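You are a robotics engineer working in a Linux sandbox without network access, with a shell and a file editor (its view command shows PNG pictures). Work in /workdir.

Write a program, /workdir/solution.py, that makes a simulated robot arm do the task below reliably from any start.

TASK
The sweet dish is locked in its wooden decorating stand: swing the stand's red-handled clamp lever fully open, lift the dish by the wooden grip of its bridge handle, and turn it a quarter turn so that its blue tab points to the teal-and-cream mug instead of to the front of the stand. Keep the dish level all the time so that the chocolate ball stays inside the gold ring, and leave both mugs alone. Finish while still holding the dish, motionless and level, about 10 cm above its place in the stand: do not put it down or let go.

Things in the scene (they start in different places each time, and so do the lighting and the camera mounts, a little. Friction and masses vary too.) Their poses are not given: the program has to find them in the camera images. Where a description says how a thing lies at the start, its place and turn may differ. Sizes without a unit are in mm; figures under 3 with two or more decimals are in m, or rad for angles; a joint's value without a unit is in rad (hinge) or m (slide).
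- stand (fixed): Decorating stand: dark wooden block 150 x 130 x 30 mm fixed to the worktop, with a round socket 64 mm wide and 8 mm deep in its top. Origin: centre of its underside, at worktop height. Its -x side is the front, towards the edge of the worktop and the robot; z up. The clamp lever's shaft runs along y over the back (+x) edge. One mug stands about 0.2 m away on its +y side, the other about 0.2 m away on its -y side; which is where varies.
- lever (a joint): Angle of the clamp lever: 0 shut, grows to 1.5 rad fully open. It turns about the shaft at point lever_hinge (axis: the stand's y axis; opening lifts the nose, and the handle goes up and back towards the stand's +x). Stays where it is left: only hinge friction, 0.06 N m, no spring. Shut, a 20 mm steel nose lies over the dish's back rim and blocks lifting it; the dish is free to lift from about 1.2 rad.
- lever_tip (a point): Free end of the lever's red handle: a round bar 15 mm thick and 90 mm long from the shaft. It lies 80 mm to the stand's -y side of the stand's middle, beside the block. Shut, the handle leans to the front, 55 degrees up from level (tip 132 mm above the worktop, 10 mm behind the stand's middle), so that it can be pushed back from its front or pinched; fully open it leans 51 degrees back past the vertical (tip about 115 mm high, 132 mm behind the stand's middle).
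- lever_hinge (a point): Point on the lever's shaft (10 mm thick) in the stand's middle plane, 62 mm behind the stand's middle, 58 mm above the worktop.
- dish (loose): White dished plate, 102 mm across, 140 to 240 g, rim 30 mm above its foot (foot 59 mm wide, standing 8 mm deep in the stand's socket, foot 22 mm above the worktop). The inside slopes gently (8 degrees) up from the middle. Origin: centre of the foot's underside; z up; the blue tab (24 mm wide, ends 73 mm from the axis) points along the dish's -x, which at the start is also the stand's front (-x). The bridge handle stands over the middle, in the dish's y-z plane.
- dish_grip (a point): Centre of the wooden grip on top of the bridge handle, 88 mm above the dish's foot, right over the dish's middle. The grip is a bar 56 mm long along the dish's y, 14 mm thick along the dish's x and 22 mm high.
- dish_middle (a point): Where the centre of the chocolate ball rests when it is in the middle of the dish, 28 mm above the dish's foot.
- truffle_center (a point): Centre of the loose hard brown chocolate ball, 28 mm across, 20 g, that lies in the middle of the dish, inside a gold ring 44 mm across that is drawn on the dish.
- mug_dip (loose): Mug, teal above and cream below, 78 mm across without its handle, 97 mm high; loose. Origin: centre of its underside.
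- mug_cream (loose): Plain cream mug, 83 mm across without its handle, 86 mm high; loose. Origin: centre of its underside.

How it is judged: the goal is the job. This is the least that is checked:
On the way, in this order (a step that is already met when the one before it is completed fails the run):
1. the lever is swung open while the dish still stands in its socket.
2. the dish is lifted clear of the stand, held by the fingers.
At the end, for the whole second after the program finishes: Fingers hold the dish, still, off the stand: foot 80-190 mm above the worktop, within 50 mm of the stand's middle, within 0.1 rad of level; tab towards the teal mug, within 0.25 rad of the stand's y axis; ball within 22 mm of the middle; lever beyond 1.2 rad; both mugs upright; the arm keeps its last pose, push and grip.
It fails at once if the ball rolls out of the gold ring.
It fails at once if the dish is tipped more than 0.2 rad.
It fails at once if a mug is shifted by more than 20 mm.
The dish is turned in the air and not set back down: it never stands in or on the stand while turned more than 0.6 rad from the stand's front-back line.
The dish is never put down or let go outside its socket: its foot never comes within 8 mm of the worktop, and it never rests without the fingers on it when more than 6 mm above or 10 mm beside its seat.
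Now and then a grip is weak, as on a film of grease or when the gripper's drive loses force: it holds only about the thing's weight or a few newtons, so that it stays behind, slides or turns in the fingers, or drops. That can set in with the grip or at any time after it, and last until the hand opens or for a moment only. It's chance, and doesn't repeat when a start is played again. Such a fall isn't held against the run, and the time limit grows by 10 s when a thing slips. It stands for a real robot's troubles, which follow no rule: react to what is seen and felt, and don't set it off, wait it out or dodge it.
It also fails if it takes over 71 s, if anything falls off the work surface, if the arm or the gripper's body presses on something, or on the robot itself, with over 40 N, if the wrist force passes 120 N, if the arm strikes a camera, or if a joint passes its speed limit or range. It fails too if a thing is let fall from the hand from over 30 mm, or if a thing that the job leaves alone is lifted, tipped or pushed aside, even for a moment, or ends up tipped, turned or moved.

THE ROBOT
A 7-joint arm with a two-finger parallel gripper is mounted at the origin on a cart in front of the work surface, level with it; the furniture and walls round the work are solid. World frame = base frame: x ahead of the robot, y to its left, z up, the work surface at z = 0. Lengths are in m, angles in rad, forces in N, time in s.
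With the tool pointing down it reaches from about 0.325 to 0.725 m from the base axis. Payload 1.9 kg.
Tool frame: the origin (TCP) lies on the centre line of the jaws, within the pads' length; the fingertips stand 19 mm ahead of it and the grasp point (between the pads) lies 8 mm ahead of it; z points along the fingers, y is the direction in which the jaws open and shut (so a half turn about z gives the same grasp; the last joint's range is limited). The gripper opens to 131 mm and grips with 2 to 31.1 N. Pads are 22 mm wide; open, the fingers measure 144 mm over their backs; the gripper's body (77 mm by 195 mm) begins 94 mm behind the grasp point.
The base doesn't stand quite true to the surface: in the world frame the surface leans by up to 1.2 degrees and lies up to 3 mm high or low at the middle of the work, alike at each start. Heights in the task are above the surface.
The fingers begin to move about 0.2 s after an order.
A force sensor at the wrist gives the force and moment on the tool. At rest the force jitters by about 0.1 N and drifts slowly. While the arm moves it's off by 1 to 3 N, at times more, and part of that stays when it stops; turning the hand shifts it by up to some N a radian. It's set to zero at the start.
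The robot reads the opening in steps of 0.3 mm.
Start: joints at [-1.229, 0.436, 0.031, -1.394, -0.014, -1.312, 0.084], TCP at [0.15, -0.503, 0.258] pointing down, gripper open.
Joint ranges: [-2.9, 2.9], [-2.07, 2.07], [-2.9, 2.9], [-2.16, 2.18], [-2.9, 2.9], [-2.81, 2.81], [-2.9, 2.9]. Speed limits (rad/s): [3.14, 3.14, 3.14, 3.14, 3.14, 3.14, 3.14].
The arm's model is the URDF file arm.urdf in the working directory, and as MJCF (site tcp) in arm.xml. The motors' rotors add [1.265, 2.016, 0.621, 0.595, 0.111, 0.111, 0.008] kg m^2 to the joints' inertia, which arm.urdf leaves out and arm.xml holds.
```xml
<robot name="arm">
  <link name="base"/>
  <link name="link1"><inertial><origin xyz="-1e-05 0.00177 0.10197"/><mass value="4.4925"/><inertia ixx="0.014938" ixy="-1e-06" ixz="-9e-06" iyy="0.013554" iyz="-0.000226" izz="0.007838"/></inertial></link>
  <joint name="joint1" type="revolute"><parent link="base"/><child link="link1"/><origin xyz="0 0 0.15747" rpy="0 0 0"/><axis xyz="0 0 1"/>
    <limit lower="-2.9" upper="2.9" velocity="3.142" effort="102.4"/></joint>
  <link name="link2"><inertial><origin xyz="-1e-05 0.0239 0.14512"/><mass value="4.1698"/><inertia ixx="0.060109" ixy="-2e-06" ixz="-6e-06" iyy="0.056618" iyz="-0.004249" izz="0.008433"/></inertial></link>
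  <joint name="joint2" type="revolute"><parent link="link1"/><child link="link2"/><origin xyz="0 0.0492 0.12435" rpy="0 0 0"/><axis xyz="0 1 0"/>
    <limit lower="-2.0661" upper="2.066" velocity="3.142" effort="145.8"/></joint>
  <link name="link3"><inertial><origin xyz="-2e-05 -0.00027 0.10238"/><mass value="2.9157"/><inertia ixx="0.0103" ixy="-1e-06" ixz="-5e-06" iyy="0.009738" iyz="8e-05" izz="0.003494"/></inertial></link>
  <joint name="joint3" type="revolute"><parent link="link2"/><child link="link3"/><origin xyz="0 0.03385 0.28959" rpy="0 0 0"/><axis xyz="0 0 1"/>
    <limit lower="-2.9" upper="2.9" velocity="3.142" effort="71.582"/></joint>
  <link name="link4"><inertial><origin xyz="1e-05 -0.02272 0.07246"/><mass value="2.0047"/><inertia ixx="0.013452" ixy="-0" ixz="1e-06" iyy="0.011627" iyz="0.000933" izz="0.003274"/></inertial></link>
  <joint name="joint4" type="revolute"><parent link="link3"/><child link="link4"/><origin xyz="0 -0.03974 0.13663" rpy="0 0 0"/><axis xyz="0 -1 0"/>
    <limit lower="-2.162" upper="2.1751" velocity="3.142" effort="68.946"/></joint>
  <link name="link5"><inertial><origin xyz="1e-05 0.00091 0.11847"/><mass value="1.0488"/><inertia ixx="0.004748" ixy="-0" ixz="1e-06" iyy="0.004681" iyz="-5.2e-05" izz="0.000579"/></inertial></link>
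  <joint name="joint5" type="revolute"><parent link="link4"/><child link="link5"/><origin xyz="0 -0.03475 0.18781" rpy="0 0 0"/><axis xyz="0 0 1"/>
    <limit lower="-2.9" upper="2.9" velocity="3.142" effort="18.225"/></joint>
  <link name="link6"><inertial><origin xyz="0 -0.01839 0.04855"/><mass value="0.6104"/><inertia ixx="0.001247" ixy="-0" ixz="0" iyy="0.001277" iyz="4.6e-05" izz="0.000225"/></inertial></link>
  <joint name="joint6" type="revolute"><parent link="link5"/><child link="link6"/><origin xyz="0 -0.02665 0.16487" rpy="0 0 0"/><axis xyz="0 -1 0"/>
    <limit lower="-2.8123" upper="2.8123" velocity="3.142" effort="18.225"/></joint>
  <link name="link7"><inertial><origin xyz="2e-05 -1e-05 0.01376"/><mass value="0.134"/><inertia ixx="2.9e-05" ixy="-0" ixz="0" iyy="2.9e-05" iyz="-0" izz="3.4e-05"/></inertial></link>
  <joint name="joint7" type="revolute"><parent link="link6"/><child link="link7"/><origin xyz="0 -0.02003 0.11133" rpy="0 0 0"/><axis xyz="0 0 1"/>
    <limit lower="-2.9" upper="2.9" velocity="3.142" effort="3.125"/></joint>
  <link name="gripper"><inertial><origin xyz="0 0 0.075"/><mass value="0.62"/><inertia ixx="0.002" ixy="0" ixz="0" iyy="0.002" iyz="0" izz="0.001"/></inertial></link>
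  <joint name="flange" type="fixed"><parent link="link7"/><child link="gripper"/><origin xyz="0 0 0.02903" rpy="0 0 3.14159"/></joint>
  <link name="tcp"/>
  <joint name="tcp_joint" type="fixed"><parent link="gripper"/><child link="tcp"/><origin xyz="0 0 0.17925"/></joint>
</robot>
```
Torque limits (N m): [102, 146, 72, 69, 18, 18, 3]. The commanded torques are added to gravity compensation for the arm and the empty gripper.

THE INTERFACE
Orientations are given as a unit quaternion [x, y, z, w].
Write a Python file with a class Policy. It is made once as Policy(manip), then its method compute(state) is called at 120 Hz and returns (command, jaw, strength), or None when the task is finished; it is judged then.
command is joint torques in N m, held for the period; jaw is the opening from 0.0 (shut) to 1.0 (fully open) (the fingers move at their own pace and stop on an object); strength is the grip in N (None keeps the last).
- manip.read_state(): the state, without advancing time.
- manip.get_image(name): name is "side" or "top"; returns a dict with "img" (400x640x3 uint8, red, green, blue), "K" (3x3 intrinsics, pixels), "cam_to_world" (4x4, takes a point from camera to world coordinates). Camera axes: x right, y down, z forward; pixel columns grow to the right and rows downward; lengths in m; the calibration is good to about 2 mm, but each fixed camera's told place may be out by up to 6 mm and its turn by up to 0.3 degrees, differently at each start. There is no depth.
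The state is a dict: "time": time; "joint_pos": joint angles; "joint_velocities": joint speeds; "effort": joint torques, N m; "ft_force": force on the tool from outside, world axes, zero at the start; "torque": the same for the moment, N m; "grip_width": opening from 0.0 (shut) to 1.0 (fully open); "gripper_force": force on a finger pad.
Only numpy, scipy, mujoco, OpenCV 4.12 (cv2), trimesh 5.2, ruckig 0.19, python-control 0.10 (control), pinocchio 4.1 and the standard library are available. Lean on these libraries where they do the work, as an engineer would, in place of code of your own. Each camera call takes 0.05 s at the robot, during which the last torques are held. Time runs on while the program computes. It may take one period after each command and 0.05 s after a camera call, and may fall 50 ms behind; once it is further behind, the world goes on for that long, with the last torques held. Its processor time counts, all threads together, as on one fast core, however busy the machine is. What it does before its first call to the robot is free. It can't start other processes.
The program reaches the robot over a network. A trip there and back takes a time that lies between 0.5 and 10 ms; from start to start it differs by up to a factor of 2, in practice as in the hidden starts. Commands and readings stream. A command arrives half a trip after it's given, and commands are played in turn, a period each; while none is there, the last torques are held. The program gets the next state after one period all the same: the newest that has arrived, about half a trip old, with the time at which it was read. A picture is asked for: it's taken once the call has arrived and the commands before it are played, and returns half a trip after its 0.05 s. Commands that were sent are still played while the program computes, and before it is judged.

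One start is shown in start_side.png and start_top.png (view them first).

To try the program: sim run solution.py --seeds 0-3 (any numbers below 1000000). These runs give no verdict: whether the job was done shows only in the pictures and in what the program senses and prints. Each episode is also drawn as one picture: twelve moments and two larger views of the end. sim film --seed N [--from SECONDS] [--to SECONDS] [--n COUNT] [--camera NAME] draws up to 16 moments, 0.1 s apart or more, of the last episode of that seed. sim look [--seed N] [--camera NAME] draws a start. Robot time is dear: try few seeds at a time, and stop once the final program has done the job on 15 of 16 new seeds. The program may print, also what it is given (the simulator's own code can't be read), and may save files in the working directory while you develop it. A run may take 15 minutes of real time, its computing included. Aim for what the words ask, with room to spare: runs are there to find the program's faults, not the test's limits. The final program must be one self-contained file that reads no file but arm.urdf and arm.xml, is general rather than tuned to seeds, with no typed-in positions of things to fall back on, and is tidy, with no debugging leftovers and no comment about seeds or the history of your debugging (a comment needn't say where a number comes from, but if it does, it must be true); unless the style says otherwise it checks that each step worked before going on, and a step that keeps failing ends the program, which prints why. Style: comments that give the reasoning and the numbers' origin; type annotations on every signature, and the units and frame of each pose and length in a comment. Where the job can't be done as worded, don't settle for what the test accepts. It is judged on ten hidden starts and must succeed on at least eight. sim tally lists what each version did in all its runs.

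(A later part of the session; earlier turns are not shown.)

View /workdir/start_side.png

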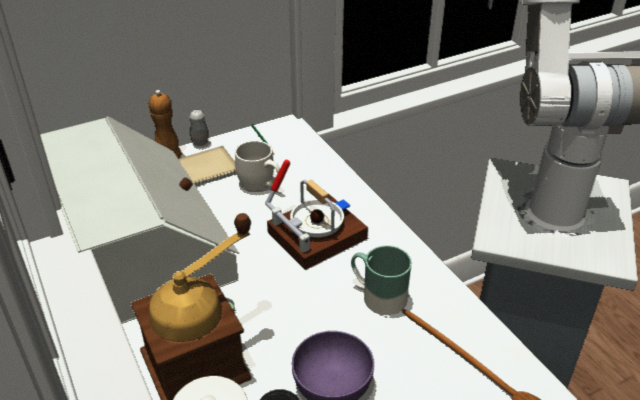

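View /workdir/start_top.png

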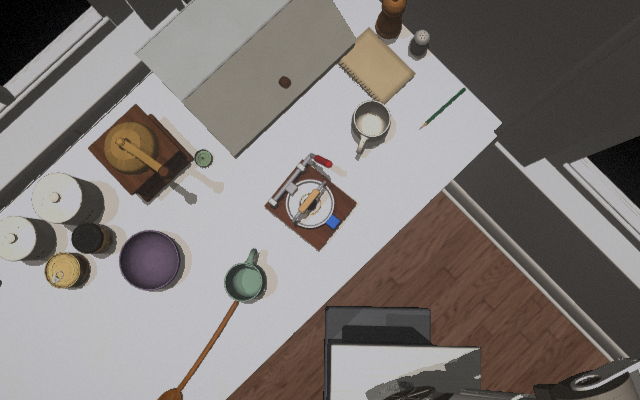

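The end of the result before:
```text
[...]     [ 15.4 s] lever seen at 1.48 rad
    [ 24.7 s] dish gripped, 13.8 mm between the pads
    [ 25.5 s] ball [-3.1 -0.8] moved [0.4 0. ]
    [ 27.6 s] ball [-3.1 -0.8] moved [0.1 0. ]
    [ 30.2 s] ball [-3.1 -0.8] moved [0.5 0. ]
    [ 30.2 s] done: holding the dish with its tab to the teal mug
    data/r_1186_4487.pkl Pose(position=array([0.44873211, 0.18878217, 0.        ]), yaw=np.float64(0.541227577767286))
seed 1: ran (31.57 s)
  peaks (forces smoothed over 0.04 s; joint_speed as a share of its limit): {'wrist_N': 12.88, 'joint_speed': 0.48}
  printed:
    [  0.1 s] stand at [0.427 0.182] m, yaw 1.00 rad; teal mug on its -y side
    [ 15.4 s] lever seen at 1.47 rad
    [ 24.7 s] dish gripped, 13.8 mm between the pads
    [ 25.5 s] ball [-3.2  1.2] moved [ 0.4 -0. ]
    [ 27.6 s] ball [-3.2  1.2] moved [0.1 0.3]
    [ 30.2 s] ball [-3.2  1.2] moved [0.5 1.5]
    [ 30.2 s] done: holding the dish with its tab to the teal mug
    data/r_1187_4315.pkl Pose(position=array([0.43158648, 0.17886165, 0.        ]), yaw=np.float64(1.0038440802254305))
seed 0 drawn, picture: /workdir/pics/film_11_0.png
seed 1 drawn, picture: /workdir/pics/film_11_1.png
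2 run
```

View /workdir/pics/p.png

View /workdir/pics/film_11_1.png

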